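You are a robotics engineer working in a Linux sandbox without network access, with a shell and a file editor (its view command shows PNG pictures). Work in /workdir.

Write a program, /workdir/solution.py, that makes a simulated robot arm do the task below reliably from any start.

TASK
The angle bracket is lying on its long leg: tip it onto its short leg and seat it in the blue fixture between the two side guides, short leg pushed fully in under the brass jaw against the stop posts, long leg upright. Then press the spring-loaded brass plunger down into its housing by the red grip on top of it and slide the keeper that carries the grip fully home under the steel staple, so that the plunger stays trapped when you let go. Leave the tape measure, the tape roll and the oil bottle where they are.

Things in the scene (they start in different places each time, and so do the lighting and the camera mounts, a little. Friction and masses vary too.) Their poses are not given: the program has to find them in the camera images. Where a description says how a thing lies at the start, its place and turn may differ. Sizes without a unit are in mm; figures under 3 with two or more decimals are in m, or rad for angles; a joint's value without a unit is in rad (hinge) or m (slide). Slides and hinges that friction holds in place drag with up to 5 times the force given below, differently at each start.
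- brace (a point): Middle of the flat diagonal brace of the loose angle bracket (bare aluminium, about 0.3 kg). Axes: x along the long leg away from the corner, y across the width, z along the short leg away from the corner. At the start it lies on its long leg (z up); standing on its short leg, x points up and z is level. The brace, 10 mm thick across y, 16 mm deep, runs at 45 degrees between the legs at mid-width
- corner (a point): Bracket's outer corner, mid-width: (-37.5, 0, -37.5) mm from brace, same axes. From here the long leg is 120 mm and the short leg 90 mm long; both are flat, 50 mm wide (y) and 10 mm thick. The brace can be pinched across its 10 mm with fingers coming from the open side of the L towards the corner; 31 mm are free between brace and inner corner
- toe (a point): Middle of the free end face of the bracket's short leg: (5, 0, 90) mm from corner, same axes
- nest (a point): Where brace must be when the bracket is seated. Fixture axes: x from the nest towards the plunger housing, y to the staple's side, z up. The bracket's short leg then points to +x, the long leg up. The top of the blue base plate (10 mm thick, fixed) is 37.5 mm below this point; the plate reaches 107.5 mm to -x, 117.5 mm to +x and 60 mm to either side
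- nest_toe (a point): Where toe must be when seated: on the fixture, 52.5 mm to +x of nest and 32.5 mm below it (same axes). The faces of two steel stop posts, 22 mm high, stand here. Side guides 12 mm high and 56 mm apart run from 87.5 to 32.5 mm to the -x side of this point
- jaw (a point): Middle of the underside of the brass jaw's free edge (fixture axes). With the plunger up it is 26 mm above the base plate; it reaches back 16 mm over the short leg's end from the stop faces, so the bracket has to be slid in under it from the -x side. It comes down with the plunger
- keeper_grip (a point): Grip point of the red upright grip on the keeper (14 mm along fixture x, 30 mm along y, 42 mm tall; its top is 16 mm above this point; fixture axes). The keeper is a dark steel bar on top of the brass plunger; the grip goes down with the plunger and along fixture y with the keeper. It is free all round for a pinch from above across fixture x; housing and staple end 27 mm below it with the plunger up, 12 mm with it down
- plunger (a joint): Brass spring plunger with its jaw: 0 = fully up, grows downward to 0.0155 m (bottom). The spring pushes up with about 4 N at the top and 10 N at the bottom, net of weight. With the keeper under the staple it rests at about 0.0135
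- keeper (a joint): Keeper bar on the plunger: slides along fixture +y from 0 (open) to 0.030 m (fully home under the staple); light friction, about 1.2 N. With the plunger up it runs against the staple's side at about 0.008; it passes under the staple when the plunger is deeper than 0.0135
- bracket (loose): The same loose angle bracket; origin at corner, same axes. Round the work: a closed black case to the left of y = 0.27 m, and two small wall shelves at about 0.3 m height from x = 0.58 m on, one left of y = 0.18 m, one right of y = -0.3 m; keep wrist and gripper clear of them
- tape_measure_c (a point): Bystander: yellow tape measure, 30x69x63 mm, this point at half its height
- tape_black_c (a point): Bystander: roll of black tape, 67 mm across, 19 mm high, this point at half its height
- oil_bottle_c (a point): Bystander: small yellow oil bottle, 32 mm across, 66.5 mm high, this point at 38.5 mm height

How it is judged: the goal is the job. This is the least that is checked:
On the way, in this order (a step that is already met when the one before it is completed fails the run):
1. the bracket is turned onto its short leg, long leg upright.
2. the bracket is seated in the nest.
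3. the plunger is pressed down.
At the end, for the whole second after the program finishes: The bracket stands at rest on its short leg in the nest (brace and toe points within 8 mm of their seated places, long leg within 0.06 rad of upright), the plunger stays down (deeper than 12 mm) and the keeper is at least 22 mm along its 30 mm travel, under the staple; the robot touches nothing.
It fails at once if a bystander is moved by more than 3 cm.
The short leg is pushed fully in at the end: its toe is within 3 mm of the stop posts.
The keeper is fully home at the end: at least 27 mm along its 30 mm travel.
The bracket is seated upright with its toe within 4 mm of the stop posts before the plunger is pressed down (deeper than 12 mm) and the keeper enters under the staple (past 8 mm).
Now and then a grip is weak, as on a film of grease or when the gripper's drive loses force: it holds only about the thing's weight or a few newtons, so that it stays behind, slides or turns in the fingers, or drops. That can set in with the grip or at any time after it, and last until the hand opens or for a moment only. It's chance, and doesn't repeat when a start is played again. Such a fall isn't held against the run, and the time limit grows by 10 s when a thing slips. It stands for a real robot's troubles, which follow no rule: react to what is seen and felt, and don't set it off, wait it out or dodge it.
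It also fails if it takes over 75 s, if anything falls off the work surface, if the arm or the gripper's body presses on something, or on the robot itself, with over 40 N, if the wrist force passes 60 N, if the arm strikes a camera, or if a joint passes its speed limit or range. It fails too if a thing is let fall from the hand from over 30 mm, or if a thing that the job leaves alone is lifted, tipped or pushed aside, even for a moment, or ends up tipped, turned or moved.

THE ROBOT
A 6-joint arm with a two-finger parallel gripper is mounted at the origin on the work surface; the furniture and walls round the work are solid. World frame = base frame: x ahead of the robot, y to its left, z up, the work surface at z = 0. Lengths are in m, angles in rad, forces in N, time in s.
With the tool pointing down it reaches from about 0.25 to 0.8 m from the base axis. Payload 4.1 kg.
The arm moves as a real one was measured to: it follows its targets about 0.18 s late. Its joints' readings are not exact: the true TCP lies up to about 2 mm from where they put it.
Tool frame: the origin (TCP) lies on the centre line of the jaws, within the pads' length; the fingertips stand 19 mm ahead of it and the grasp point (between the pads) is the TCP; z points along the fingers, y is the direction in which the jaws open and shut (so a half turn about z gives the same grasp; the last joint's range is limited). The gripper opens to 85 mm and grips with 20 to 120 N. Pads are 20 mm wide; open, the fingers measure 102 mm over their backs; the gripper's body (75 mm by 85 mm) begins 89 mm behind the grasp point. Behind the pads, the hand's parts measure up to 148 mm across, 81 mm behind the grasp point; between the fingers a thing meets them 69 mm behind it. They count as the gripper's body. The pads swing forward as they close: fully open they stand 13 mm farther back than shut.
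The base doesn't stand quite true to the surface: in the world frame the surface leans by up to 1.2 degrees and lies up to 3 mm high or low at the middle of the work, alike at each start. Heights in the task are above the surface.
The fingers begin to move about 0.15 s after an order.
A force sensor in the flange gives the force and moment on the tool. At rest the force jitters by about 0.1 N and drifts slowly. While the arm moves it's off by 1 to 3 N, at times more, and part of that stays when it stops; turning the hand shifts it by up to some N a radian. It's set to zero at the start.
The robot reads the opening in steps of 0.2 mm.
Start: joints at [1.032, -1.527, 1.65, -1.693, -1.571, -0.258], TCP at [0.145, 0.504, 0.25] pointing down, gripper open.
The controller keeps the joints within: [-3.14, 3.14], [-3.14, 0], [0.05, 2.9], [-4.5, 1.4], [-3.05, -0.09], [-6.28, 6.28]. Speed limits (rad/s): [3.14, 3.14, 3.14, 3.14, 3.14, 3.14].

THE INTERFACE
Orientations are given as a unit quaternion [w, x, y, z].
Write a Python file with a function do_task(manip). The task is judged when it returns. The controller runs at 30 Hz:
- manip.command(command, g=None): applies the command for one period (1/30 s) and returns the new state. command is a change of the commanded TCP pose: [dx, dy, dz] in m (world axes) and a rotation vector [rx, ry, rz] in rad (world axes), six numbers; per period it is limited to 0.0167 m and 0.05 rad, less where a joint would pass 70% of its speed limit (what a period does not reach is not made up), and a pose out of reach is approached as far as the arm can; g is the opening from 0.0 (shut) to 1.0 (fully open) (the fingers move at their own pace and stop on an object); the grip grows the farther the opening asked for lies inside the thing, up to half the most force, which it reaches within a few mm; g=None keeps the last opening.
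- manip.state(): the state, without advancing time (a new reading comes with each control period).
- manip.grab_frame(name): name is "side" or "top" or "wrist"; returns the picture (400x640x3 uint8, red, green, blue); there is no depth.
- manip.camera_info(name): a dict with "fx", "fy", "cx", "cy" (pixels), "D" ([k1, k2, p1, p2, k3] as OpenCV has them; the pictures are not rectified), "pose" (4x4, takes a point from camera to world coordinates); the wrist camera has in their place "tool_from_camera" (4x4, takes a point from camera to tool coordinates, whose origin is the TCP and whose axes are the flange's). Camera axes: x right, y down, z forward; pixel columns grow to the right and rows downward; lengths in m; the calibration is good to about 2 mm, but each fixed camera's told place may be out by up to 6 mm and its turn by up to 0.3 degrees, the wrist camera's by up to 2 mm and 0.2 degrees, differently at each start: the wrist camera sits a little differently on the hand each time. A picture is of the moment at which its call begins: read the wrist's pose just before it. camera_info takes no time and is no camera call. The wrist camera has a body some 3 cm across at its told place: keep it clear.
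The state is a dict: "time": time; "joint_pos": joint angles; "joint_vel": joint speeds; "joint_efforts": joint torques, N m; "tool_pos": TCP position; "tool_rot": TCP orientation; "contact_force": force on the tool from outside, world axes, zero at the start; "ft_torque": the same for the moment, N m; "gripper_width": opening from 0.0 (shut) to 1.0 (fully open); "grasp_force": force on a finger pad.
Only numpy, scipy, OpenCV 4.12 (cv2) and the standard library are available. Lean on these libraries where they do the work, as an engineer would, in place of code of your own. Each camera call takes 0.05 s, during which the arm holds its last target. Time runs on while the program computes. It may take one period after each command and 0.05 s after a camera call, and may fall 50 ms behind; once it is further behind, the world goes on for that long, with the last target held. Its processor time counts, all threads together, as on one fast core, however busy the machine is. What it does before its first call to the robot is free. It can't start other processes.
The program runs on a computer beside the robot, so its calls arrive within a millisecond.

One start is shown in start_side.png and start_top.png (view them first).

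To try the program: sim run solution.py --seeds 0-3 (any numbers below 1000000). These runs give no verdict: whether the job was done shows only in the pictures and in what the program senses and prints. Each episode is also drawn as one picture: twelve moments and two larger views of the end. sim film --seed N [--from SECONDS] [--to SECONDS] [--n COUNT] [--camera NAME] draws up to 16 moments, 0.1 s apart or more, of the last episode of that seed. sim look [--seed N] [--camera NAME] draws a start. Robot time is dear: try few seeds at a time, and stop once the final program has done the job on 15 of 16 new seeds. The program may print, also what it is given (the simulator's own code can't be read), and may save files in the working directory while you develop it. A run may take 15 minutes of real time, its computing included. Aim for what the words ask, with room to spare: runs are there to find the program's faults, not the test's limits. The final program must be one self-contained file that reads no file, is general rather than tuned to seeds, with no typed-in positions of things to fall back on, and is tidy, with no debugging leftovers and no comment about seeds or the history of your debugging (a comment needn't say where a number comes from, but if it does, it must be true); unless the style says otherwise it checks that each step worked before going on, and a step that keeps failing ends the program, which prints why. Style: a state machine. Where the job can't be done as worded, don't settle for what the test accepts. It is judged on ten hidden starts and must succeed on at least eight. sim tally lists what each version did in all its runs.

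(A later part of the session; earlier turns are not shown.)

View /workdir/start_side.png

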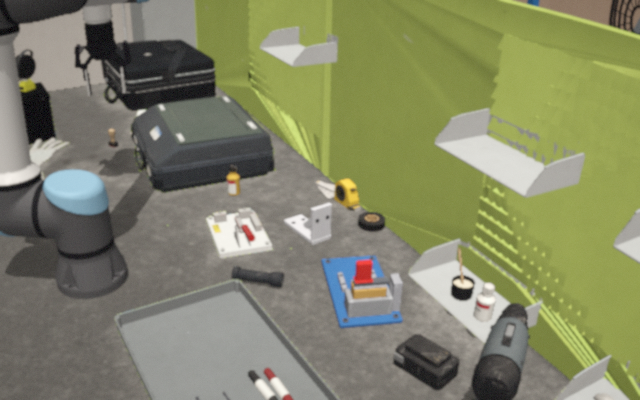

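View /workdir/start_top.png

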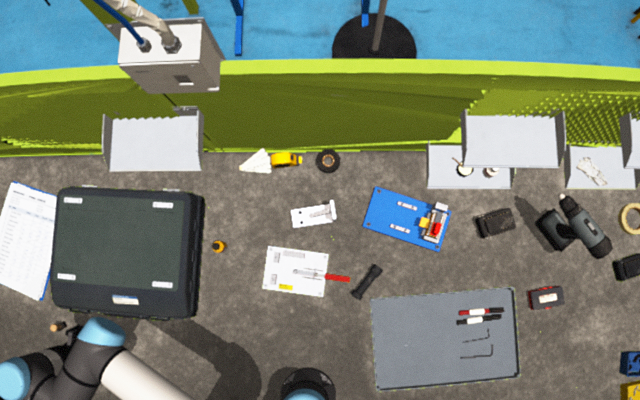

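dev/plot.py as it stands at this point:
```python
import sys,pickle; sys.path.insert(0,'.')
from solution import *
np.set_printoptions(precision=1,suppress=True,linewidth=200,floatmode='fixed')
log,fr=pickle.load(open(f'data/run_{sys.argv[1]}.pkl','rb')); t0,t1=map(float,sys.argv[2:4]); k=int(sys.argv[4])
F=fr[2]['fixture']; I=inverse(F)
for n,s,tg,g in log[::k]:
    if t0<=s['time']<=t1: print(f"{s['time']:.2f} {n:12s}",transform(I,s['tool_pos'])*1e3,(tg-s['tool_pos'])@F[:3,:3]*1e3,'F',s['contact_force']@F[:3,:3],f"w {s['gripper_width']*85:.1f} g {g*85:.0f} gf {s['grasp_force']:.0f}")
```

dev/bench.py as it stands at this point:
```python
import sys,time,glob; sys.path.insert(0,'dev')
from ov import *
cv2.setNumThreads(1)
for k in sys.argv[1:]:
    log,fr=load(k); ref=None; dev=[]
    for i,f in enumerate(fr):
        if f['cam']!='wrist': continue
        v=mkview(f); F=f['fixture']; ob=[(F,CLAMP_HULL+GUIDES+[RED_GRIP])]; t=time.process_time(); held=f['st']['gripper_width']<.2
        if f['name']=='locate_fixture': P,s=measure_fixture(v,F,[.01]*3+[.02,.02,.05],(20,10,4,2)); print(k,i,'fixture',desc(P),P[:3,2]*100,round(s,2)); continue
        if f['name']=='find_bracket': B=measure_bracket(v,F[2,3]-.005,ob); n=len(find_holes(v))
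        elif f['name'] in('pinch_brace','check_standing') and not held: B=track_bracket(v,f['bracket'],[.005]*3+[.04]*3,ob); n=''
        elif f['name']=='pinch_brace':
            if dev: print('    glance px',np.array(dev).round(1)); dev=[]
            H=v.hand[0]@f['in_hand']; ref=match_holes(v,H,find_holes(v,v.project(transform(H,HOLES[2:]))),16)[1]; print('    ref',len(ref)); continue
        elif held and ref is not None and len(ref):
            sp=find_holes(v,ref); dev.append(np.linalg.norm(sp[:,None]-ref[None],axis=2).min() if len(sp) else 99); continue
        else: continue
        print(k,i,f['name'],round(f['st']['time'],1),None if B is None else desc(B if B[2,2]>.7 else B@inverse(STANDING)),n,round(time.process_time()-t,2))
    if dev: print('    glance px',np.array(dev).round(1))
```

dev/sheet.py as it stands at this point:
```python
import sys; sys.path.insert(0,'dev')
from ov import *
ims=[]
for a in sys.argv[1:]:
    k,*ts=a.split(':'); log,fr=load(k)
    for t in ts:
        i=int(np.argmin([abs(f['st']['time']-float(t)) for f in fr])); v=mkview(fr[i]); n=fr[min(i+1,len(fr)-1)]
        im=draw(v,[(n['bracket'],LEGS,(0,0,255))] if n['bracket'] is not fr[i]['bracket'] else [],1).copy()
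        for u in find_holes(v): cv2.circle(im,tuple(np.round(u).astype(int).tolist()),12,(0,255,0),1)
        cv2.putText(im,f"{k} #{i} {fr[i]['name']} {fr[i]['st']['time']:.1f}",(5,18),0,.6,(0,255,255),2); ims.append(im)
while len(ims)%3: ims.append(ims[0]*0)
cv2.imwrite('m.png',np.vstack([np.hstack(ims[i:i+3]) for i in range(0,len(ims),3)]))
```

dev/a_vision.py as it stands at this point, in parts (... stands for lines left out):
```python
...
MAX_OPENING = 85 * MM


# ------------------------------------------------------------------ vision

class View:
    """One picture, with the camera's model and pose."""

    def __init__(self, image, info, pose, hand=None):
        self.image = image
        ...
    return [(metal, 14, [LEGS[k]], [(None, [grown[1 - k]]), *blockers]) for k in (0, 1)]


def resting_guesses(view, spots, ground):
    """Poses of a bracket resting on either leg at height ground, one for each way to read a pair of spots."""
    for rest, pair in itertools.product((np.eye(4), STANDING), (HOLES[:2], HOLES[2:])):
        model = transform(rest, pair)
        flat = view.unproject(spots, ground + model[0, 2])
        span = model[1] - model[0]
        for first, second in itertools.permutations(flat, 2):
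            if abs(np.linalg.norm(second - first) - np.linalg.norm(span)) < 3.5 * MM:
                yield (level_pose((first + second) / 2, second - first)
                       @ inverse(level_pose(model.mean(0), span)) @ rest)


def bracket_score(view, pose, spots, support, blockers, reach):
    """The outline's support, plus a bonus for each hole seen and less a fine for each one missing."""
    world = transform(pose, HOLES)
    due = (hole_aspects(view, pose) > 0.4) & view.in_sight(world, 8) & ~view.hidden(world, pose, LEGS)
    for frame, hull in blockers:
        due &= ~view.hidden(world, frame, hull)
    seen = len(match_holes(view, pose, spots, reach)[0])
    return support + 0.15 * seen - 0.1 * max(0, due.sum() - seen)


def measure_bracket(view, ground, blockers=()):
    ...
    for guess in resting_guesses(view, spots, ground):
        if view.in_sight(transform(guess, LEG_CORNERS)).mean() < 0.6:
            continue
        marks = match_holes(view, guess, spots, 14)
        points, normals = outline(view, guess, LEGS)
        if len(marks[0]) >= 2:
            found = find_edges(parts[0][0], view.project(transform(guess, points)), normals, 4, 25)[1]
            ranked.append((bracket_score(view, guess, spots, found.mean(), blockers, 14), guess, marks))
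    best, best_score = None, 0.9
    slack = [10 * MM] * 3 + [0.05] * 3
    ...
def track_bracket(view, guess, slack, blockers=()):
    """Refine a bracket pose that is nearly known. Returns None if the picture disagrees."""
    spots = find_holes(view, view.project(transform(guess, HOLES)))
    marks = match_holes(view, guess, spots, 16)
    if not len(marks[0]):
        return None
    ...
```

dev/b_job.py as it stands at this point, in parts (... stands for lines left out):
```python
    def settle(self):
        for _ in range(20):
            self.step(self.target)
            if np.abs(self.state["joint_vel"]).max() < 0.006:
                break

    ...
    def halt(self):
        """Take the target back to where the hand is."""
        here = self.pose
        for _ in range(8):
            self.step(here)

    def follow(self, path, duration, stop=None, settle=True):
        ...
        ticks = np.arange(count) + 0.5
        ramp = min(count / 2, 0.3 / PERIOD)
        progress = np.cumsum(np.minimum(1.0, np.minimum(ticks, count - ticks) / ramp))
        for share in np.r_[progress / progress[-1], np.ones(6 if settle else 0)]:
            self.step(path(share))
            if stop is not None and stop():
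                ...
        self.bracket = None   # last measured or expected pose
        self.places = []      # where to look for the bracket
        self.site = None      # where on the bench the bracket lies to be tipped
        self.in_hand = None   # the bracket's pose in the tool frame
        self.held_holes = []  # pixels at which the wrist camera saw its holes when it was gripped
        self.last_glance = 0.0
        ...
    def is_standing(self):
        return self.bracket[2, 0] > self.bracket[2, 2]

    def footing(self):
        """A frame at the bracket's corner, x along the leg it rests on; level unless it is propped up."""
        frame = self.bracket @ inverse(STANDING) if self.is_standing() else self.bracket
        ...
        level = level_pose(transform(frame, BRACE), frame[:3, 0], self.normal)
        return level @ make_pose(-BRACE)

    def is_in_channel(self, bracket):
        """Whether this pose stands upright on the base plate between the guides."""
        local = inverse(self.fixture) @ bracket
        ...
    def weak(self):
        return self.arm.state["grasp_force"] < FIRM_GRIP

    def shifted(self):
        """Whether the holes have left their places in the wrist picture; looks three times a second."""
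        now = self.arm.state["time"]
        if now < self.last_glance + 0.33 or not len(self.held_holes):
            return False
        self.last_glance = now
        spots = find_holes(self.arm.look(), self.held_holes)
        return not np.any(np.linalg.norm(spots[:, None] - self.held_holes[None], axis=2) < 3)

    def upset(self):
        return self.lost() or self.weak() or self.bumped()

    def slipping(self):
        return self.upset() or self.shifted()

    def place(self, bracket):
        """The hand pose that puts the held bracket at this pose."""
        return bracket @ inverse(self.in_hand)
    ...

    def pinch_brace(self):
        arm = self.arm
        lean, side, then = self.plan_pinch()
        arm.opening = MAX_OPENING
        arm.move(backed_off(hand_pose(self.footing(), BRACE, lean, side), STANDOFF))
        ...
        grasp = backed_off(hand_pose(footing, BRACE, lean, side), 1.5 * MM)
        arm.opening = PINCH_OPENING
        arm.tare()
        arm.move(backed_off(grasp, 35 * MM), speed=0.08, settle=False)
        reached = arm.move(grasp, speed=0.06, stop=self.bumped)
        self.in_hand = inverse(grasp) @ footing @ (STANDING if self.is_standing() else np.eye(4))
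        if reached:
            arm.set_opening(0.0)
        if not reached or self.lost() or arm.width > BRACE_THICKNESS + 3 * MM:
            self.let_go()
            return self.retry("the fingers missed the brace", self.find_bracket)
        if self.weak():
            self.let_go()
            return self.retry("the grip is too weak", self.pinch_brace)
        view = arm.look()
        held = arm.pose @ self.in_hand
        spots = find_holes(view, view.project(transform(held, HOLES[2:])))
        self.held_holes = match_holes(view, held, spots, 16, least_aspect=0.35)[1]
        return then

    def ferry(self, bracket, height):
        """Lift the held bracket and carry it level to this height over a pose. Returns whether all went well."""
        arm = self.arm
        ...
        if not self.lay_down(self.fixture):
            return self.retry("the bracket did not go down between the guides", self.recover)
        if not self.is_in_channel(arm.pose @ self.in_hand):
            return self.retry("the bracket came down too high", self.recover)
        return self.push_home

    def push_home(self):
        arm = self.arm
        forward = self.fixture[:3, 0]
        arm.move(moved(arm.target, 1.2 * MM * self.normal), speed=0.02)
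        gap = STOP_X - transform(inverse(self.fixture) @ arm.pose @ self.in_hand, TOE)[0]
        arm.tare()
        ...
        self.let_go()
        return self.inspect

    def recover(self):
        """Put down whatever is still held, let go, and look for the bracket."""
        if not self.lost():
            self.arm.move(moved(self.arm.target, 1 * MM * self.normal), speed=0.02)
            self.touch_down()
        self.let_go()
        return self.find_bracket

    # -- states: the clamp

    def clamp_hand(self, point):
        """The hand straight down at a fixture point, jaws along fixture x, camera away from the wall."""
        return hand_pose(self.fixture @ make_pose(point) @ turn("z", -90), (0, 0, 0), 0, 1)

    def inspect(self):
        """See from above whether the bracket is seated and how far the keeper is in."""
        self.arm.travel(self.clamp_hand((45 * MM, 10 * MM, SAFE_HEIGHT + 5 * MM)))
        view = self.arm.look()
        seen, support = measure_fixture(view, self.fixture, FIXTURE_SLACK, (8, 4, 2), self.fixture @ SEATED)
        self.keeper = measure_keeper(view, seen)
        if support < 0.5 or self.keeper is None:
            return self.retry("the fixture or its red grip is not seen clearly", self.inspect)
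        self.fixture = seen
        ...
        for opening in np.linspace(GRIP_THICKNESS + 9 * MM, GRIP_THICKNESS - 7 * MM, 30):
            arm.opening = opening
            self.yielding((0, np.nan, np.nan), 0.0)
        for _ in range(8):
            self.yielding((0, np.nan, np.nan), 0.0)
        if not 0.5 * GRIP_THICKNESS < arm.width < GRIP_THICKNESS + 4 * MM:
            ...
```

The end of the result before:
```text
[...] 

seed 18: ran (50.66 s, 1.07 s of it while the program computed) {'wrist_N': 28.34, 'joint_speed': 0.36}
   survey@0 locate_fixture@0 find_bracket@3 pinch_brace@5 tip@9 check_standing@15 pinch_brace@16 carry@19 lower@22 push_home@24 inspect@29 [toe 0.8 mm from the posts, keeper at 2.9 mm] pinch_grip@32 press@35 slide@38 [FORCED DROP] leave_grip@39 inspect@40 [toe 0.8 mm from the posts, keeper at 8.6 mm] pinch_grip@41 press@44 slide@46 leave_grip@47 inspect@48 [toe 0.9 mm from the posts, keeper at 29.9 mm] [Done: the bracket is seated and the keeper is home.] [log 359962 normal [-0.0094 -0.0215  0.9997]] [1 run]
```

```bash
cd /workdir; python3 dev/plot.py 434448 32 38 3; python3 dev/bench.py 234312 534538 434448| grep -v ref; python3 dev/sheet.py 234312:33.8:35.3:40.8 534538:51:52.7:54.5 434448:30.8:41:50
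```

View /workdir/m.png

```text
32.08 lower        [-29.7  -1.1  47.0] [ 0.0  0.2 -2.8] F [ 2.6  1.4 -1.9] w 6.6 g 0 gf 62
32.18 lower        [-29.7  -1.1  45.1] [ 0.0  0.2 -1.2] F [ 2.3  1.2 -2.3] w 6.6 g 0 gf 62
32.28 lower        [-29.7  -1.1  44.3] [ 0.0  0.2 -0.3] F [ 2.2  1.4 -2.0] w 6.6 g 0 gf 62
32.38 lower        [-29.7  -1.1  44.0] [0.0 0.2 0.0] F [ 2.1  1.5 -2.2] w 6.6 g 0 gf 62
32.48 lower        [-29.7  -1.1  43.8] [ 0.0  0.1 -0.3] F [ 2.2  1.4 -1.9] w 6.6 g 0 gf 62
32.58 lower        [-29.7  -1.0  43.4] [ 0.0  0.1 -1.1] F [ 2.3  1.1 -2.0] w 6.6 g 0 gf 62
32.68 lower        [-29.7  -1.1  42.5] [ 0.0  0.1 -1.4] F [ 2.2  1.4 -2.1] w 6.6 g 0 gf 62
32.78 lower        [-29.7  -1.1  41.4] [ 0.0  0.1 -1.5] F [ 1.9  1.5 -0.9] w 6.6 g 0 gf 62
32.88 lower        [-29.7  -0.8  40.7] [-0.0 -0.2  0.5] F [1.0 1.1 5.9] w 6.6 g 0 gf 63
32.98 lower        [-29.6  -0.8  40.9] [-0.1 -0.2  0.2] F [2.7 1.1 2.8] w 6.6 g 0 gf 62
33.08 lower        [-29.5  -0.9  41.1] [-0.1 -0.1  0.1] F [2.6 1.4 0.9] w 6.6 g 0 gf 62
33.18 push_home    [-29.6  -0.9  41.2] [-0.1 -0.1  0.2] F [2.5 1.6 0.3] w 6.6 g 0 gf 62
33.28 push_home    [-29.6  -1.0  41.3] [-0.0  0.1  0.8] F [ 2.2  1.6 -0.9] w 6.6 g 0 gf 62
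33.38 push_home    [-29.7  -1.1  41.7] [0.0 0.1 0.6] F [ 2.4  1.5 -2.1] w 6.6 g 0 gf 62
33.48 push_home    [-29.7  -1.1  42.0] [0.0 0.1 0.3] F [ 2.3  1.4 -2.1] w 6.6 g 0 gf 62
33.58 push_home    [-29.7  -1.1  42.1] [0.0 0.1 0.2] F [ 2.4  1.4 -2.3] w 6.6 g 0 gf 62
33.68 push_home    [-29.6  -1.1  42.1] [0.6 0.2 0.2] F [ 2.2  1.1 -2.2] w 6.6 g 0 gf 62
33.78 push_home    [-29.1  -1.1  42.2] [1.9 0.2 0.2] F [ 2.1  1.4 -2.4] w 6.6 g 0 gf 62
33.88 push_home    [-27.6  -1.2  42.2] [3.6 0.2 0.2] F [ 1.5  1.7 -2.3] w 6.6 g 0 gf 62
33.98 push_home    [-24.9  -1.1  42.2] [4.7 0.1 0.2] F [ 1.7  1.9 -2.2] w 6.6 g 0 gf 62
34.08 push_home    [-21.6  -1.1  42.2] [5.2 0.1 0.2] F [ 1.7  1.2 -2.1] w 6.6 g 0 gf 62
34.18 push_home    [-17.9  -1.1  42.2] [5.3 0.1 0.2] F [ 2.0  1.6 -2.2] w 6.6 g 0 gf 62
34.28 push_home    [-14.2  -1.1  42.2] [5.1 0.1 0.2] F [ 2.0  1.1 -2.2] w 6.6 g 0 gf 62
34.38 push_home    [-10.8  -1.1  42.2] [4.0 0.1 0.2] F [ 2.0  1.0 -2.6] w 6.6 g 0 gf 62
34.48 push_home    [-8.2 -1.1 42.2] [2.4 0.1 0.2] F [ 1.9  1.3 -2.2] w 6.6 g 0 gf 62
34.58 push_home    [-6.6 -1.1 42.2] [1.0 0.1 0.2] F [ 2.0  1.6 -2.7] w 6.6 g 0 gf 62
34.68 push_home    [-6.0 -1.1 42.2] [0.4 0.1 0.2] F [ 1.5  1.4 -2.2] w 6.6 g 0 gf 62
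34.78 push_home    [-5.8 -1.1 42.2] [0.2 0.1 0.2] F [ 1.7  1.4 -2.4] w 6.6 g 0 gf 62
34.88 push_home    [-5.6 -1.1 42.2] [0.7 0.1 0.2] F [ 1.8  1.5 -2.1] w 6.6 g 0 gf 62
34.98 push_home    [-5.1 -1.1 42.2] [1.0 0.1 0.2] F [ 1.9  1.2 -2.6] w 6.6 g 0 gf 62
35.08 push_home    [-4.4 -1.1 42.2] [1.1 0.1 0.2] F [ 1.8  1.3 -2.2] w 6.6 g 0 gf 62
35.18 push_home    [-3.6 -1.1 42.2] [1.2 0.1 0.2] F [ 1.9  1.3 -2.1] w 6.6 g 0 gf 62
35.28 push_home    [-2.8 -1.1 42.2] [1.2 0.1 0.2] F [ 2.1  1.3 -2.4] w 6.6 g 0 gf 62
35.38 push_home    [-2.0 -1.1 42.2] [1.2 0.1 0.2] F [ 1.6  1.0 -2.4] w 6.6 g 0 gf 62
35.48 push_home    [-1.2 -1.1 42.2] [1.2 0.1 0.2] F [ 2.0  1.1 -2.2] w 6.6 g 0 gf 62
35.58 push_home    [-0.4 -1.1 42.2] [1.2 0.1 0.2] F [ 1.8  1.1 -2.3] w 6.6 g 0 gf 62
35.68 push_home    [ 0.4 -1.1 42.2] [1.2 0.1 0.2] F [ 1.7  1.2 -2.4] w 6.6 g 0 gf 62
35.78 push_home    [ 0.9 -1.1 42.2] [1.5 0.1 0.2] F [-2.0  1.1 -1.8] w 6.6 g 0 gf 62
35.88 push_home    [ 1.1 -1.1 42.1] [-0.1 -0.0 -0.0] F [-6.0  0.9  0.5] w 6.6 g 0 gf 62
35.98 push_home    [ 0.8 -1.1 42.1] [ 0.2 -0.0  0.0] F [-3.2  1.8 -1.1] w 6.6 g 0 gf 62
36.08 push_home    [ 0.7 -1.2 42.0] [0.3 0.0 0.1] F [-1.3  1.8 -1.7] w 6.6 g 0 gf 62
36.18 push_home    [ 0.7 -1.2 42.0] [ 0.3  0.1 -0.1] F [-0.7  1.8 -1.6] w 6.6 g 0 gf 62
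36.28 push_home    [ 0.6 -1.2 41.8] [ 0.4  0.0 -0.7] F [-2.0  1.0  1.0] w 6.6 g 0 gf 62
36.38 push_home    [ 0.5 -1.1 41.6] [ 0.1 -0.1  0.2] F [-1.8  0.4  2.9] w 6.6 g 0 gf 62
36.48 push_home    [ 0.5 -1.2 41.7] [ 0.1 -0.0  0.1] F [-0.1  1.0  0.9] w 6.6 g 0 gf 62
36.58 push_home    [ 0.5 -1.2 41.7] [ 0.1 -0.0  0.1] F [0.4 1.2 0.2] w 6.6 g 0 gf 62
36.68 push_home    [ 0.5 -1.2 41.8] [0.4 0.0 0.0] F [ 0.3  1.2 -0.0] w 6.6 g 0 gf 62
36.78 push_home    [ 0.7 -1.2 41.8] [0.8 0.0 0.0] F [-1.2  1.2  1.0] w 6.6 g 0 gf 62
36.88 push_home    [ 0.8 -1.2 41.8] [ 1.2 -0.0 -0.0] F [-3.7  0.8  2.3] w 6.6 g 0 gf 62
36.98 push_home    [ 0.9 -1.2 41.9] [ 1.5 -0.0 -0.1] F [-6.6  0.2  3.8] w 6.6 g 0 gf 62
37.08 push_home    [ 0.8 -1.1 41.9] [ 0.1 -0.0 -0.0] F [-4.1  0.7  2.5] w 6.6 g 0 gf 62
37.18 push_home    [ 0.7 -1.2 41.9] [ 0.2 -0.0 -0.0] F [-2.0  1.0  1.1] w 6.6 g 0 gf 62
37.28 push_home    [ 0.6 -1.2 41.8] [ 0.3 -0.0 -0.0] F [-1.0  0.8  0.9] w 6.6 g 36 gf 62
37.38 push_home    [ 0.6 -1.2 41.8] [0.3 0.0 0.0] F [-0.4  0.7 -0.3] w 8.0 g 36 gf 37
37.48 push_home    [ 0.9 -1.2 41.8] [0.0 0.0 0.0] F [1.9 1.2 0.1] w 22.4 g 36 gf 0
37.58 push_home    [ 0.9 -1.2 41.8] [-0.0  0.0 -0.0] F [2.0 1.0 0.1] w 35.6 g 36 gf 0
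37.68 push_home    [ 0.9 -1.2 41.8] [-0.0  0.0 -0.0] F [2.0 1.0 0.2] w 36.1 g 36 gf 0
37.78 push_home    [ 0.9 -1.2 41.9] [0.3 0.0 1.4] F [ 2.1  1.1 -0.2] w 36.1 g 36 gf 0
37.88 push_home    [ 1.3 -1.3 43.6] [1.7 0.1 7.2] F [ 1.9  1.2 -0.9] w 36.1 g 36 gf 0
37.98 push_home    [ 2.7 -1.3 49.6] [ 3.6  0.2 15.3] F [ 2.2  0.9 -1.2] w 36.1 g 36 gf 0
234312 1 fixture [ 494.09 -276.95    2.34    0.33    1.07 -108.52] [-1.15 -1.59 99.98] 1.0
234312 2 find_bracket 4.8 [ 469.99 -126.64   -6.76   -0.64   -1.45   96.64] 7 0.13
234312 3 pinch_brace 6.3 [ 471.31 -128.29   -5.69   -0.85   -0.84   96.77]  0.1
234312 6 find_bracket 13.4 [ 471.11 -124.8    -8.11   -0.82   -1.8    96.36] 7 0.38
234312 7 pinch_brace 15.0 [ 471.83 -127.45   -6.2    -0.94   -0.99   96.6 ]  0.13
    glance px [0.]
234312 18 check_standing 23.0 [459.77 -22.54   0.73  -0.2    2.13 -83.09]  0.1
234312 19 pinch_brace 24.4 [460.22 -23.7   -1.61   0.37   0.72 -83.56]  0.11
    glance px [0.  0.1 0.  0.1 0.1 0.1 0.3 0.4 0.2]
234312 29 find_bracket 34.1 None 9 0.68
234312 30 find_bracket 35.6 None 7 0.46
234312 32 find_bracket 41.2 [ 540.1  -208.79   10.81   -1.95   -9.32 -115.76] 7 0.65
234312 33 pinch_brace 43.0 [ 539.65 -211.67    6.83    0.23  -15.81 -115.33]  0.1
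    glance px [0.  0.2 0.2 0.3 0.2 0.3 0.3 0.3]
    glance px [0.  0.1 0.1 0.2 0.2]
534538 1 fixture [ 482.79 -283.9     2.74    0.14    1.28 -114.24] [-1.14 -1.94 99.97] 0.99
534538 2 find_bracket 5.0 [497.71 -92.05  -6.79  -0.18  -2.18  68.49] 11 0.15
534538 3 pinch_brace 6.4 [498.13 -93.91  -5.34  -0.41  -1.94  68.46]  0.1
534538 5 pinch_brace 14.1 [502.77 -98.9   -3.6   -0.95  -0.86  90.32]  0.09
534538 8 find_bracket 20.9 [505.18 -96.1   -7.73  -1.33  -2.13  90.03] 5 0.53
534538 9 pinch_brace 22.7 [505.15 -98.93  -3.9   -0.83  -0.95  90.19]  0.09
    glance px [0.2]
534538 20 check_standing 30.7 [502.67   8.91   0.97  -0.13   2.73 -90.03]  0.09
534538 21 pinch_brace 32.2 [502.76   6.44  -2.09   0.61  -0.08 -90.43]  0.09
    glance px [0.  0.1 0.1 0.1 0.  0.1 0.2 0.3 0.3]
534538 24 find_bracket 39.0 [505.76   6.9   -4.69   0.67   0.68 -90.65] 9 0.36
534538 25 pinch_brace 40.6 [506.04   6.32  -2.78   0.74  -0.72 -90.69]  0.09
    glance px [0.]
534538 36 find_bracket 51.1 None 11 0.57
534538 37 find_bracket 52.7 [ 545.84 -152.98   -6.05   -0.19   -1.97   65.84] 5 0.34
534538 38 pinch_brace 54.2 [ 545.26 -154.04   -5.71    0.01   -1.99   65.8 ]  0.09
    glance px [0.  0.2 0.2 0.2 0.2 0.2 0.1 0.2 0.2]
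534538 40 pinch_brace 62.3 [ 502.85 -100.01   -3.71   -0.96   -0.9    90.36]  0.09
534538 50 check_standing 70.2 [502.69   9.17   0.96  -0.13   2.71 -90.03]  0.11
534538 51 pinch_brace 71.7 [502.77   6.7   -1.25   0.42   0.47 -90.39]  0.09
    glance px [0.  0.1 0.1 0.1 0.1 0.2 0.2 0.3]
    glance px [0.  0.2 0.2]
434448 1 fixture [ 476.76 -236.47    4.27    0.41    1.1  -106.69] [-1.24 -1.62 99.98] 1.0
434448 2 find_bracket 5.1 [518.82 -18.67  -5.7   -0.82  -1.87  99.27] 14 0.15
434448 3 pinch_brace 6.5 [520.67 -19.19  -2.81  -1.03  -1.33  99.34]  0.09
434448 14 check_standing 14.8 [504.42  85.11   1.05  -0.12   2.2  -80.63]  0.11
434448 15 pinch_brace 16.2 [504.61  83.23  -2.09   0.26  -0.76 -80.9 ]  0.09
    glance px [0.  0.  0.  0.2 0.  0.1 0.1 0.4 0.3]
434448 24 find_bracket 25.2 [500.62 -72.15  -3.08   0.25  -9.56 -95.99] 14 0.17
434448 25 pinch_brace 26.6 [500.4  -73.04  -4.26   0.02 -11.34 -95.75]  0.09
    glance px [ 0.   0.2  0.2  0.2  0.2  0.2 18.4]
434448 35 pinch_brace 43.5 [ 488.01 -199.17    5.87   -0.05    0.15 -106.87]  0.09
    glance px [0.  0.1 0.1 0.1 0.1 0.1 0.1]
```

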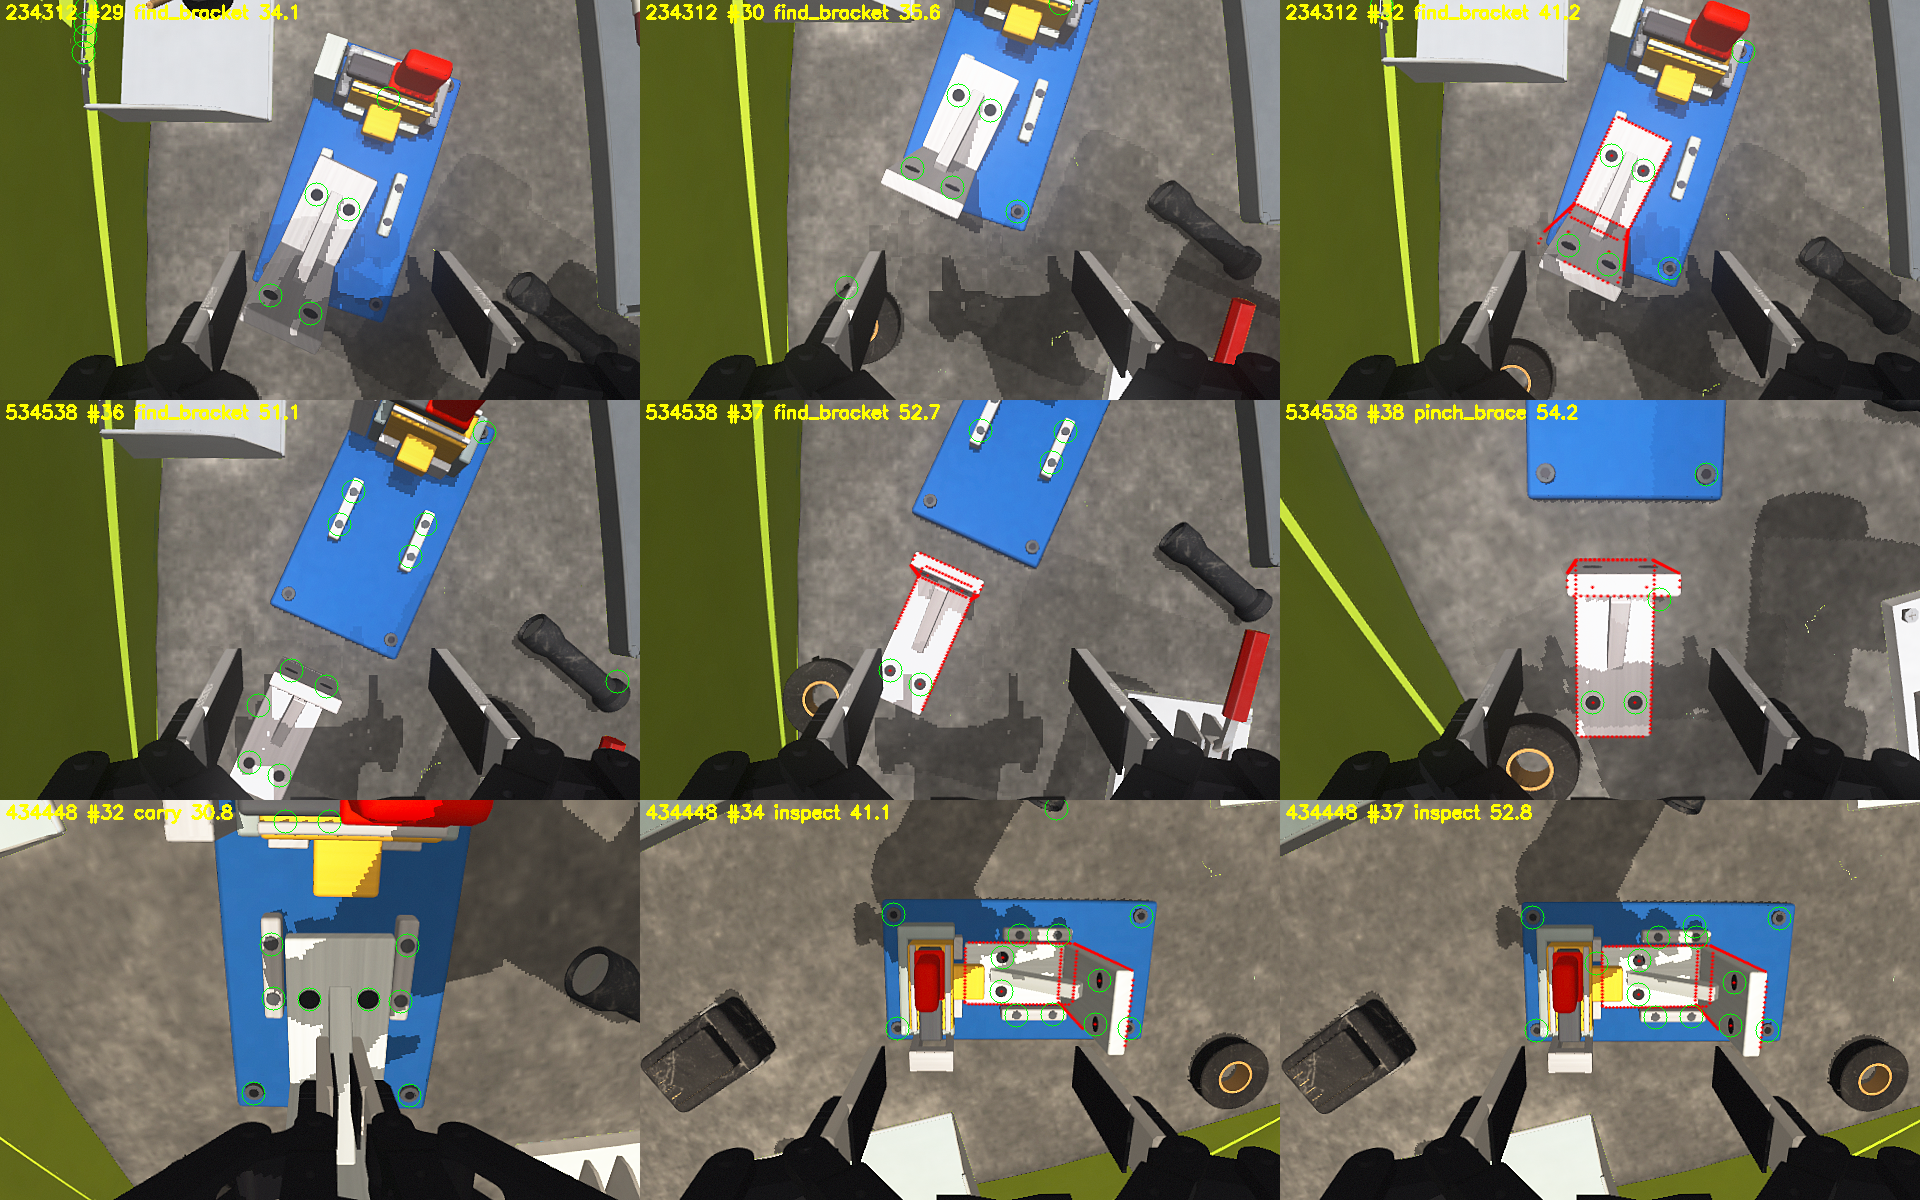

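```bash
cd /workdir; python3 - <<'E'
s=open('dev/a_vision.py').read()
a=s.index("def resting_guesses"); b=s.index("def bracket_score")
s=s[:a]+'''def resting_guesses(view, spots, ground):
    """Poses of a bracket resting on either leg at height ground, for each way to read a pair of spots.

    Propped-up poses, as on a guide or the plate's edge, are offered too if all four holes agree.
    """
    props = [turn(axis, degrees) for axis in "xy" for degrees in (-13, 13)]
    for rest, pair in itertools.product((np.eye(4), STANDING), (HOLES[:2], HOLES[2:])):
        model = transform(rest, pair)
        span = model[1] - model[0]
        from_pair = inverse(level_pose(model.mean(0), span)) @ rest
        for first, second in itertools.permutations(view.unproject(spots, ground + model[0, 2]), 2):
            if abs(np.linalg.norm(second - first) - np.linalg.norm(span)) > 3.5 * MM:
                continue
            frame = level_pose((first + second) / 2, second - first)
            yield frame @ from_pair
            for prop in props:
                if len(match_holes(view, frame @ prop @ from_pair, spots, 16)[0]) == len(HOLES):
                    yield frame @ prop @ from_pair


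'''+s[b:]
s=s.replace("spots, 14)","spots, HOLE_REACH)").replace("spots, 16)","spots, HOLE_REACH)").replace("blockers, 14)","blockers, HOLE_REACH)")
s=s.replace("# ------------------------------------------------------------------ vision\n","# ------------------------------------------------------------------ vision\n\nHOLE_REACH = 16  # pixels between a hole's expected and seen place\n\n")
open('dev/a_vision.py','w').write(s)

s=open('dev/b_job.py').read()
s=s.replace("max() < 0.006","max() < 0.012").replace("np.ones(6 if settle else 0)","np.ones(5 if settle else 0)").replace("spin=1.1","spin=1.3")
s=s.replace("for _ in range(8):\n            self.step(here)","for _ in range(7):\n            self.step(here)")
s=s.replace("spots, 16, least","spots, HOLE_REACH, least")
s=s.replace('''        self.in_hand = None ''','''        self.errand = None    # the state for which the bracket was gripped
        self.in_hand = None ''')
a=s.index("    def footing"); b=s.index("    def is_in_channel")
s=s[:a]+'''    def is_level(self):
        return np.abs(self.normal @ self.bracket[:3, [0, 2]]).max() > np.cos(np.radians(3.5))

    def footing(self):
        """A frame at the bracket's corner, x along the leg it rests on; level unless it is propped up."""
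        frame = self.bracket @ inverse(STANDING) if self.is_standing() else self.bracket
        if not self.is_level():
            return frame
        return level_pose(transform(frame, BRACE), frame[:3, 0], self.normal) @ make_pose(-BRACE)

'''+s[b:]
s=s.replace("lean, side, then = self.plan_pinch()","lean, side, self.errand = self.plan_pinch()")
s=s.replace('''        arm.move(backed_off(grasp, 35 * MM), speed=0.08, settle=False)
        reached = arm.move(grasp, speed=0.06, stop=self.bumped)
''','''        reached = arm.move(grasp, speed=0.07, stop=self.bumped)
''')
s=s.replace('''        if self.weak():
            self.let_go()
            return self.retry("the grip is too weak", self.pinch_brace)
''','')
s=s.replace('''        return then

''','''        return self.retry("the grip is too weak", self.regrip) if self.weak() else self.errand

    def regrip(self):
        """Loosen the fingers round the resting bracket, grip it anew and go on if it has stayed put."""
        self.arm.set_opening(BRACE_THICKNESS + 8 * MM)
        self.arm.set_opening(0.0)
        if self.lost() or self.shifted():
            self.let_go()
            return self.retry("the bracket moved when the fingers were loosened", self.find_bracket)
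        return self.retry("the grip is too weak", self.regrip) if self.weak() else self.errand

''')
a=s.index("    def shifted"); b=s.index("    def place(")
s=s[:a]+'''    def shifted(self):
        """Whether the held bracket's holes have left their places in the wrist picture."""
        if not len(self.held_holes):
            return False
        self.last_glance = self.arm.state["time"]
        spots = find_holes(self.arm.look(), self.held_holes)
        return not np.any(np.linalg.norm(spots[:, None] - self.held_holes[None], axis=2) < 3)

    def upset(self):
        return self.lost() or self.weak() or self.bumped()

    def slipping(self):
        """As upset, with a glance at the bracket three times a second."""
        return self.upset() or (self.arm.state["time"] > self.last_glance + 0.33 and self.shifted())

'''+s[b:]
s=s.replace('''            return self.retry("the bracket came down too high", self.recover)
        return self.push_home
''','''            return self.retry("the bracket came down too high", self.recover)
        self.errand = self.push_home
        if self.is_level():
            return self.push_home
        self.held_holes = []
        return self.regrip  # picked up askew, it settles flat when the fingers are loosened
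''')
a=s.index("    def recover"); b=s.index("    # -- states: the clamp")
s=s[:a]+'''    def recover(self):
        """Put down whatever is still held; grip it anew if it rests as expected, or else look for it."""
        arm = self.arm
        if not self.lost():
            arm.move(moved(arm.target, 1 * MM * self.normal), speed=0.02, settle=False)
            self.bracket = arm.target @ self.in_hand
            overhang = PLATE[0, 0] - (inverse(self.fixture) @ self.bracket)[0, 3]
            if self.is_standing() and 15 * MM < overhang < 55 * MM:  # it would topple off the plate's edge
                arm.tare()
                back = (overhang - 55 * MM) * self.fixture[:3, 0]
                arm.move(moved(arm.target, back), speed=0.05, stop=lambda: self.lost() or self.bumped())
            if self.touch_down():
                self.bracket = arm.pose @ self.in_hand
                flat = self.is_off_plate(self.bracket) or self.is_in_channel(self.bracket)
                if flat and self.is_level() and len(self.held_holes):
                    if self.is_standing():
                        self.errand = self.plan_pinch()[2]
                    return self.regrip if self.errand != self.carry or self.is_steep() else self.start_over
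        return self.start_over

'''+s[b:]
open('dev/b_job.py','w').write(s)
E
sed -n '/^# -* the job/,$p' dev/b_job.py
```

```text
# ------------------------------------------------------------------ the job

RIGHT = np.array([0.0, -1.0, 0.0])
TIP_LEAN = 45            # the hand swings from this lean to the opposite one to tip the bracket
TIP_SHIFT = 30 * MM      # so that the short leg comes down where the long leg lay
STEEP_LEAN = 13          # fits between the long leg and the red grip when the bracket is seated
STANDOFF = 60 * MM
SWING_HEIGHT = 9 * MM    # of the bracket over the bench while it is tipped
CARRY_HEIGHT = 18 * MM   # of the bracket over the base plate: just over the guides
DROP_IN_GAP = 30 * MM    # from toe to stop posts while lowering: the toe is clear of the jaw
BUMP_FORCE = 14.0
PRESS_FORCE = 15.0       # well above the spring's
SLIDE_FORCE = 12.0       # well above the keeper's drag
FIRM_GRIP = 42.0         # pad force
GIVE = 0.2 * MM          # speed at which the hand gives way, per newton
FIXTURE_SLACK = [5 * MM] * 3 + [0.04] * 3
MAX_VISITS = 8


class Job:
    """Each state is a method that does one step, checks it, and returns the next state."""

    def __init__(self, manip):
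        self.arm = Arm(manip)
        self.fixture = None
        self.bracket = None   # last measured or expected pose
        self.places = []      # where to look for the bracket
        self.site = None      # where on the bench the bracket lies to be tipped
        self.errand = None    # the state for which the bracket was gripped
        self.in_hand = None   # the bracket's pose in the tool frame
        self.held_holes = []  # pixels at which the wrist camera saw its holes when it was gripped
        self.last_glance = 0.0
        self.keeper = None    # the red grip's offset from its open, raised place
        self.trouble = "none"

    def run(self):
        state, visits = self.survey, {}
        while state is not None:
            name = state.__name__
            visits[name] = visits.get(name, 0) + 1
            if visits[name] > MAX_VISITS:
                raise GiveUp(f"step '{name}' keeps failing; last trouble: {self.trouble}")
            print(f"{self.arm.state['time']:5.1f} s  {name}")
            state = state()

    def retry(self, trouble, state):
        self.trouble = trouble
        print(f"         {trouble}")
        return state

    # -- what is known

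    @property
    def normal(self):
        return self.fixture[:3, 2]

    def obstacles(self):
        return [(self.fixture, CLAMP_HULL + GUIDES + [RED_GRIP + [[-3 * MM], [3 * MM]]])]

    def is_standing(self):
        return self.bracket[2, 0] > self.bracket[2, 2]

    def is_level(self):
        return np.abs(self.normal @ self.bracket[:3, [0, 2]]).max() > np.cos(np.radians(3.5))

    def footing(self):
        """A frame at the bracket's corner, x along the leg it rests on; level unless it is propped up."""
        frame = self.bracket @ inverse(STANDING) if self.is_standing() else self.bracket
        if not self.is_level():
            return frame
        return level_pose(transform(frame, BRACE), frame[:3, 0], self.normal) @ make_pose(-BRACE)

    def is_in_channel(self, bracket):
        """Whether this pose stands upright on the base plate between the guides."""
        local = inverse(self.fixture) @ bracket
        toe = transform(local, TOE)
        askew = np.linalg.norm(difference(SEATED, local)[3:])
        return askew < 0.12 and toe[0] > -20 * MM and abs(toe[1]) < 6 * MM and toe[2] < 12 * MM

    def overhead(self, point, slant=0.0):
        """A hand pose that looks down on a point, slant degrees from its left, drawn back from the furniture."""
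        aside = 45 * MM + 3 * MM * slant
        pose = hand_pose(level_pose((*point[:2], 0.0), RIGHT), (-aside, 0, SAFE_HEIGHT + 0.01), -15 - slant, 1)
        while not is_clear(pose, 70 * MM):
            pose = moved(pose, (-0.01, 0, 0))
        return pose

    def lost(self):
        return self.arm.width < 0.35 * BRACE_THICKNESS

    def bumped(self):
        return np.linalg.norm(self.arm.force) > BUMP_FORCE

    def weak(self):
        return self.arm.state["grasp_force"] < FIRM_GRIP

    def shifted(self):
        """Whether the held bracket's holes have left their places in the wrist picture."""
        if not len(self.held_holes):
            return False
        self.last_glance = self.arm.state["time"]
        spots = find_holes(self.arm.look(), self.held_holes)
        return not np.any(np.linalg.norm(spots[:, None] - self.held_holes[None], axis=2) < 3)

    def upset(self):
        return self.lost() or self.weak() or self.bumped()

    def slipping(self):
        """As upset, with a glance at the bracket three times a second."""
        return self.upset() or (self.arm.state["time"] > self.last_glance + 0.33 and self.shifted())

    def place(self, bracket):
        """The hand pose that puts the held bracket at this pose."""
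        return bracket @ inverse(self.in_hand)

    def let_go(self):
        arm = self.arm
        self.bracket = arm.pose @ self.in_hand
        self.places = [transform(self.bracket, BRACE) + offset * RIGHT for offset in (0.03, -0.05)]
        arm.set_opening(PINCH_OPENING)
        arm.move(backed_off(arm.target, STANDOFF), speed=0.2, settle=False)

    def touch_down(self):
        """Lower the held bracket until it is felt to rest on something."""
        self.arm.tare()
        return self.arm.feel(-self.normal, 40 * MM, 12 * MM, 4.0, lambda: self.lost() or self.bumped())

    def lay_down(self, ground):
        """Lower the held bracket briskly to just over the level of a frame, then by feel."""
        arm = self.arm
        height = transform(inverse(ground) @ arm.target @ self.in_hand, LEG_CORNERS)[:, 2].min()
        arm.tare()
        near = moved(arm.target, -max(0.0, height - 5 * MM) * self.normal)
        return arm.move(near, speed=0.04, stop=self.upset) and self.touch_down()

    def is_off_plate(self, bracket):
        return transform(inverse(self.fixture) @ bracket, LEG_CORNERS)[:, 0].max() < PLATE[0, 0] - 5 * MM

    def can_tip_at(self, site):
        hands = (hand_pose(site, BRACE, TIP_LEAN, -1), hand_pose(site, BRACE + (TIP_SHIFT, 0, 0), -TIP_LEAN, -1))
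        return self.is_off_plate(site) and all(is_clear(backed_off(hand, STANDOFF), 59 * MM) for hand in hands)

    def choose_site(self):
        """Where the bracket lies or, if the hand has no room to swing there, the nearest place with room."""
        own = self.footing()
        if self.can_tip_at(own):
            return own
        middle = (60 * MM, 0, 0)
        square = level_pose(transform(own, middle), -RIGHT, self.normal) @ inverse(make_pose(middle))
        steps = np.arange(0, 0.125, 0.01)
        for left, inwards in sorted(itertools.product(steps, steps), key=lambda step: np.hypot(*step)):
            if self.can_tip_at(square @ shift(left, inwards)):
                return square @ shift(left, inwards)
        raise GiveUp("there is no room to tip the bracket")

    # -- states: finding things

    def survey(self):
        view = self.arm.look("top")
        self.fixture = spot_fixture(view)
        self.places = spot_bracket(view)
        if self.fixture is None or not self.places:
            return self.retry("the top camera does not show both fixture and bracket", self.survey)
        return self.locate_fixture

    def locate_fixture(self):
        """Measure the fixture from a slant, which shows how the bench leans."""
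        self.arm.travel(self.overhead(self.fixture[:3, 3], slant=22))
        slack = [20 * MM] * 3 + [0.1] * 3
        pose, support = measure_fixture(self.arm.look(), self.fixture, slack, (20, 10, 4, 2))
        if support < 0.6:
            return self.retry("the fixture's outline does not fit the picture", self.locate_fixture)
        self.fixture = pose
        return self.find_bracket

    def find_bracket(self):
        for point in self.places[:3]:
            self.arm.travel(self.overhead(point))
            pose = measure_bracket(self.arm.look(), self.fixture[2, 3] - PLATE_THICKNESS / 2, self.obstacles())
            if pose is not None:
                self.bracket = pose
                return self.pinch_brace
        return self.retry("the bracket is not seen resting on either leg", self.search)

    def search(self):
        """Move out of the top camera's way and look for the bracket afresh."""
        last = self.places[0]
        self.arm.travel(self.overhead((0.25, 0.25)))
        found = sorted(spot_bracket(self.arm.look("top")), key=lambda point: np.linalg.norm(point - last))
        self.places = found[:2] + [last + 0.05 * RIGHT]
        return self.find_bracket

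    # -- states: handling the bracket

    def plan_pinch(self):
        """The hand's lean and camera side for the next pinch, and the state that follows it."""
        if self.is_standing():
            return STEEP_LEAN, 1, self.push_home if self.is_in_channel(self.bracket) else self.carry
        if -self.bracket[:3, 0] @ RIGHT > np.cos(np.radians(40)):
            for lean, then in ((TIP_LEAN, self.tip), (25, self.draw_out)):
                grasp = hand_pose(self.footing(), BRACE, lean, -1)
                if is_clear(grasp) and is_way_clear(self.arm.target, backed_off(grasp, STANDOFF)):
                    return lean, -1, then
        return 5, -1, self.draw_out

    def pinch_brace(self):
        arm = self.arm
        lean, side, self.errand = self.plan_pinch()
        arm.opening = MAX_OPENING
        arm.move(backed_off(hand_pose(self.footing(), BRACE, lean, side), STANDOFF))
        pose = track_bracket(arm.look(), self.bracket, [5 * MM] * 3 + [0.04] * 3, self.obstacles())
        if pose is None:
            return self.retry("the bracket is not where it was expected", self.find_bracket)
        self.bracket = pose
        if self.site is None:
            self.site = self.choose_site()
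        footing = self.footing()
        grasp = backed_off(hand_pose(footing, BRACE, lean, side), 1.5 * MM)
        arm.opening = PINCH_OPENING
        arm.tare()
        reached = arm.move(grasp, speed=0.07, stop=self.bumped)
        self.in_hand = inverse(grasp) @ footing @ (STANDING if self.is_standing() else np.eye(4))
        if reached:
            arm.set_opening(0.0)
        if not reached or self.lost() or arm.width > BRACE_THICKNESS + 3 * MM:
            self.let_go()
            return self.retry("the fingers missed the brace", self.find_bracket)
        view = arm.look()
        held = arm.pose @ self.in_hand
        spots = find_holes(view, view.project(transform(held, HOLES[2:])))
        self.held_holes = match_holes(view, held, spots, HOLE_REACH, least_aspect=0.35)[1]
        return self.retry("the grip is too weak", self.regrip) if self.weak() else self.errand

    def regrip(self):
        """Loosen the fingers round the resting bracket, grip it anew and go on if it has stayed put."""
        self.arm.set_opening(BRACE_THICKNESS + 8 * MM)
        self.arm.set_opening(0.0)
        if self.lost() or self.shifted():
            self.let_go()
            return self.retry("the bracket moved when the fingers were loosened", self.find_bracket)
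        return self.retry("the grip is too weak", self.regrip) if self.weak() else self.errand

    def ferry(self, bracket, height):
        """Lift the held bracket and carry it level to this height over a pose. Returns whether all went well."""
        arm = self.arm
        above = moved(self.place(bracket), height * self.normal)
        rise = max(0.0, (above - arm.target)[:3, 3] @ self.normal)
        arm.tare()
        return (arm.move(moved(arm.target, rise * self.normal), speed=0.08, stop=self.slipping, settle=False)
                and arm.move(above, speed=0.18, spin=0.8, stop=self.slipping))

    def ferry_to_site(self):
        on_bench = self.is_off_plate(self.bracket)
        return self.ferry(self.site, SWING_HEIGHT if on_bench else CARRY_HEIGHT + PLATE_THICKNESS)

    def draw_out(self):
        """Bring a bracket that lies where the hand cannot lean to the tipping site."""
        if not (self.ferry_to_site() and self.lay_down(self.site)):
            return self.retry("the bracket slipped or caught on the way", self.recover)
        self.let_go()
        return self.pinch_brace

    def tip(self):
        """Swing the bracket onto its short leg, low over the tipping site."""
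        arm = self.arm
        away = np.linalg.norm(self.bracket[:3, 3] - self.site[:3, 3]) > 25 * MM
        if away and not self.ferry_to_site():
            return self.retry("the bracket slipped or caught on the way", self.recover)
        arm.tare()

        def swing(share):
            tilted = turn("y", -90 * share) @ make_pose(-BRACE)
            lowest = transform(tilted, LEG_CORNERS)[:, 2].min()
            return self.place(self.site @ shift(BRACE[0] + TIP_SHIFT * share, 0, SWING_HEIGHT - lowest) @ tilted)

        if not (arm.move(swing(0), speed=0.06, spin=0.6, stop=self.slipping, settle=False)
                and arm.follow(swing, 1.8, self.slipping) and self.touch_down()):
            return self.retry("the bracket slipped or caught while being tipped", self.recover)
        self.let_go()
        return self.check_standing

    def check_standing(self):
        self.arm.opening = MAX_OPENING
        self.arm.wait(0.3)
        self.arm.settle()
        pose = track_bracket(self.arm.look(), self.bracket, [5 * MM] * 3 + [0.04] * 3)
        if pose is None:
            return self.retry("the bracket does not stand where it was put", self.find_bracket)
        self.bracket = pose
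        return self.pinch_brace

    def carry(self):
        if not self.ferry(self.fixture @ shift(x=-DROP_IN_GAP) @ SEATED, CARRY_HEIGHT):
            return self.retry("the bracket slipped or caught on the way", self.recover)
        return self.lower

    def lower(self):
        """Line the short leg up with the guides, both seen in one picture, and set it down between them."""
        arm = self.arm
        view = arm.look()
        expected = arm.pose @ self.in_hand
        held = track_bracket(view, expected, [2 * MM] * 3 + [0.003, 0.02, 0.003], self.obstacles())
        if held is None or np.linalg.norm(difference(expected, held)[3:]) > 0.06:
            return self.retry("the bracket has turned in the fingers", self.recover)
        seen, support = measure_fixture(view, self.fixture, FIXTURE_SLACK, (8, 4, 2), held)
        if support < 0.5:
            seen = self.fixture
        aside = transform(inverse(seen) @ held, (0, 0, 0.06))[1]
        arm.move(moved(arm.target, -aside * seen[:3, 1]), speed=0.03, settle=False)
        if not self.lay_down(self.fixture):
            return self.retry("the bracket did not go down between the guides", self.recover)
        if not self.is_in_channel(arm.pose @ self.in_hand):
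            return self.retry("the bracket came down too high", self.recover)
        self.errand = self.push_home
        if self.is_level():
            return self.push_home
        self.held_holes = []
        return self.regrip  # picked up askew, it settles flat when the fingers are loosened

    def push_home(self):
        arm = self.arm
        forward = self.fixture[:3, 0]
        arm.move(moved(arm.target, 1.2 * MM * self.normal), speed=0.02)
        gap = STOP_X - transform(inverse(self.fixture) @ arm.pose @ self.in_hand, TOE)[0]
        arm.tare()
        if not arm.move(moved(arm.target, max(0.0, gap - 6 * MM) * forward), speed=0.04, stop=self.upset):
            return self.retry("the bracket caught on its way in", self.recover)
        arm.tare()
        if not arm.feel(forward, 14 * MM, 8 * MM, 5.0, self.upset):
            return self.retry("the stop posts were not felt", self.recover)
        arm.feel(-self.normal, 1.2 * MM, 8 * MM, 3.0)
        arm.feel(forward, 2 * MM, 5 * MM, 7.0)
        self.let_go()
        return self.inspect

    def recover(self):
        """Put down whatever is still held; grip it anew if it rests as expected, or else look for it."""
        arm = self.arm
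        if not self.lost():
            arm.move(moved(arm.target, 1 * MM * self.normal), speed=0.02, settle=False)
            self.bracket = arm.target @ self.in_hand
            overhang = PLATE[0, 0] - (inverse(self.fixture) @ self.bracket)[0, 3]
            if self.is_standing() and 15 * MM < overhang < 55 * MM:  # it would topple off the plate's edge
                arm.tare()
                back = (overhang - 55 * MM) * self.fixture[:3, 0]
                arm.move(moved(arm.target, back), speed=0.05, stop=lambda: self.lost() or self.bumped())
            if self.touch_down():
                self.bracket = arm.pose @ self.in_hand
                flat = self.is_off_plate(self.bracket) or self.is_in_channel(self.bracket)
                if flat and self.is_level() and len(self.held_holes):
                    if self.is_standing():
                        self.errand = self.plan_pinch()[2]
                    return self.regrip if self.errand != self.carry or self.is_steep() else self.start_over
        return self.start_over

    # -- states: the clamp

    def clamp_hand(self, point):
        """The hand straight down at a fixture point, jaws along fixture x, camera away from the wall."""
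        return hand_pose(self.fixture @ make_pose(point) @ turn("z", -90), (0, 0, 0), 0, 1)

    def inspect(self):
        """See from above whether the bracket is seated and how far the keeper is in."""
        self.arm.travel(self.clamp_hand((45 * MM, 10 * MM, SAFE_HEIGHT + 5 * MM)))
        view = self.arm.look()
        seen, support = measure_fixture(view, self.fixture, FIXTURE_SLACK, (8, 4, 2), self.fixture @ SEATED)
        self.keeper = measure_keeper(view, seen)
        if support < 0.5 or self.keeper is None:
            return self.retry("the fixture or its red grip is not seen clearly", self.inspect)
        self.fixture = seen
        slack = [0.2 * MM, 3 * MM, 5 * MM, 0.03, 0.03, 0.03]
        pose = track_bracket(view, seen @ SEATED, slack, self.obstacles())
        if pose is None or not self.is_in_channel(pose):
            return self.retry("the bracket is not in the nest", self.find_bracket)
        self.bracket = pose
        gap = STOP_X - transform(inverse(seen) @ pose, TOE)[0]
        print(f"         toe {gap / MM:.1f} mm from the posts, keeper at {self.keeper[1] / MM:.1f} mm")
        if gap > 2.2 * MM:
            return self.retry("the toe is short of the stop posts", self.pinch_brace)
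        return None if self.keeper[1] > KEEPER_TRAVEL - 1.8 * MM else self.pinch_grip

    def yielding(self, reaction, advance):
        """One period in which the hand advances (fixture axes) and gives way to hold a wanted force.

        Axes whose reaction is NaN do not give way.
        """
        arm, axes = self.arm, self.fixture[:3, :3]
        excess = np.nan_to_num(arm.force @ axes - reaction)
        velocity = np.clip(GIVE * excess, -12 * MM, 12 * MM) + advance
        arm.step(moved(arm.target, axes @ velocity * PERIOD))

    def pinch_grip(self):
        arm = self.arm
        grasp = self.clamp_hand(GRIP_POINT + self.keeper + (0, 0, 2 * MM))
        arm.opening = 32 * MM
        arm.move(backed_off(grasp, 45 * MM), settle=False)
        arm.tare()
        if not arm.move(grasp, speed=0.08, stop=self.bumped):
            return self.retry("the fingers struck the red grip", self.leave_grip)
        arm.tare()
        for opening in np.linspace(GRIP_THICKNESS + 9 * MM, GRIP_THICKNESS - 7 * MM, 30):
            arm.opening = opening
            self.yielding((0, np.nan, np.nan), 0.0)
        for _ in range(8):
            self.yielding((0, np.nan, np.nan), 0.0)
        if not 0.5 * GRIP_THICKNESS < arm.width < GRIP_THICKNESS + 4 * MM:
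            return self.retry("the fingers missed the red grip", self.leave_grip)
        return self.press

    def press(self):
        """Down until the force rises well above the spring's."""
        arm = self.arm
        start = arm.pose[:3, 3]
        left = PLUNGER_TRAVEL + self.keeper[2]
        arm.move(moved(arm.target, -max(0.0, left - 3 * MM) * self.normal), speed=0.016,
                 stop=lambda: arm.force @ self.normal > PRESS_FORCE or self.weak(), settle=False)
        bottomed = arm.feel(-self.normal, 16 * MM, 5 * MM, PRESS_FORCE, self.weak)
        short = (start - arm.pose[:3, 3]) @ self.normal < left - 2 * MM
        maybe_trapped = self.keeper[1] > STAPLE_TRAVEL - 3.5 * MM
        if not bottomed or (short and not maybe_trapped):
            return self.retry("the plunger did not reach its bottom", self.leave_grip)
        return self.slide

    def slide(self):
        """Keep the plunger down and slide the keeper until it is felt to stop."""
        arm, along = self.arm, self.fixture[:3, 1]
        start = arm.target[:3, 3] - self.keeper[1] * along
        for _ in range(round(4.0 / PERIOD)):
            ordered = (arm.target[:3, 3] - start) @ along
            speed = 25 * MM if ordered < KEEPER_TRAVEL - 2.5 * MM else 5 * MM
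            self.yielding((0, np.nan, PRESS_FORCE - 2), (0, speed, 0))
            if -arm.force @ along > SLIDE_FORCE or ordered > KEEPER_TRAVEL + 6 * MM or self.weak():
                break
        arm.halt()
        arm.move(moved(arm.target, (PLUNGER_TRAVEL - TRAPPED_DEPTH) * self.normal), speed=0.01)
        return self.leave_grip

    def leave_grip(self):
        self.arm.set_opening(32 * MM)
        return self.inspect


def do_task(manip):
    cv2.setNumThreads(1)
    try:
        Job(manip).run()
    except GiveUp as reason:
        print(f"Stopped: {reason}")
    else:
        print("Done: the bracket is seated and the keeper is home.")
```

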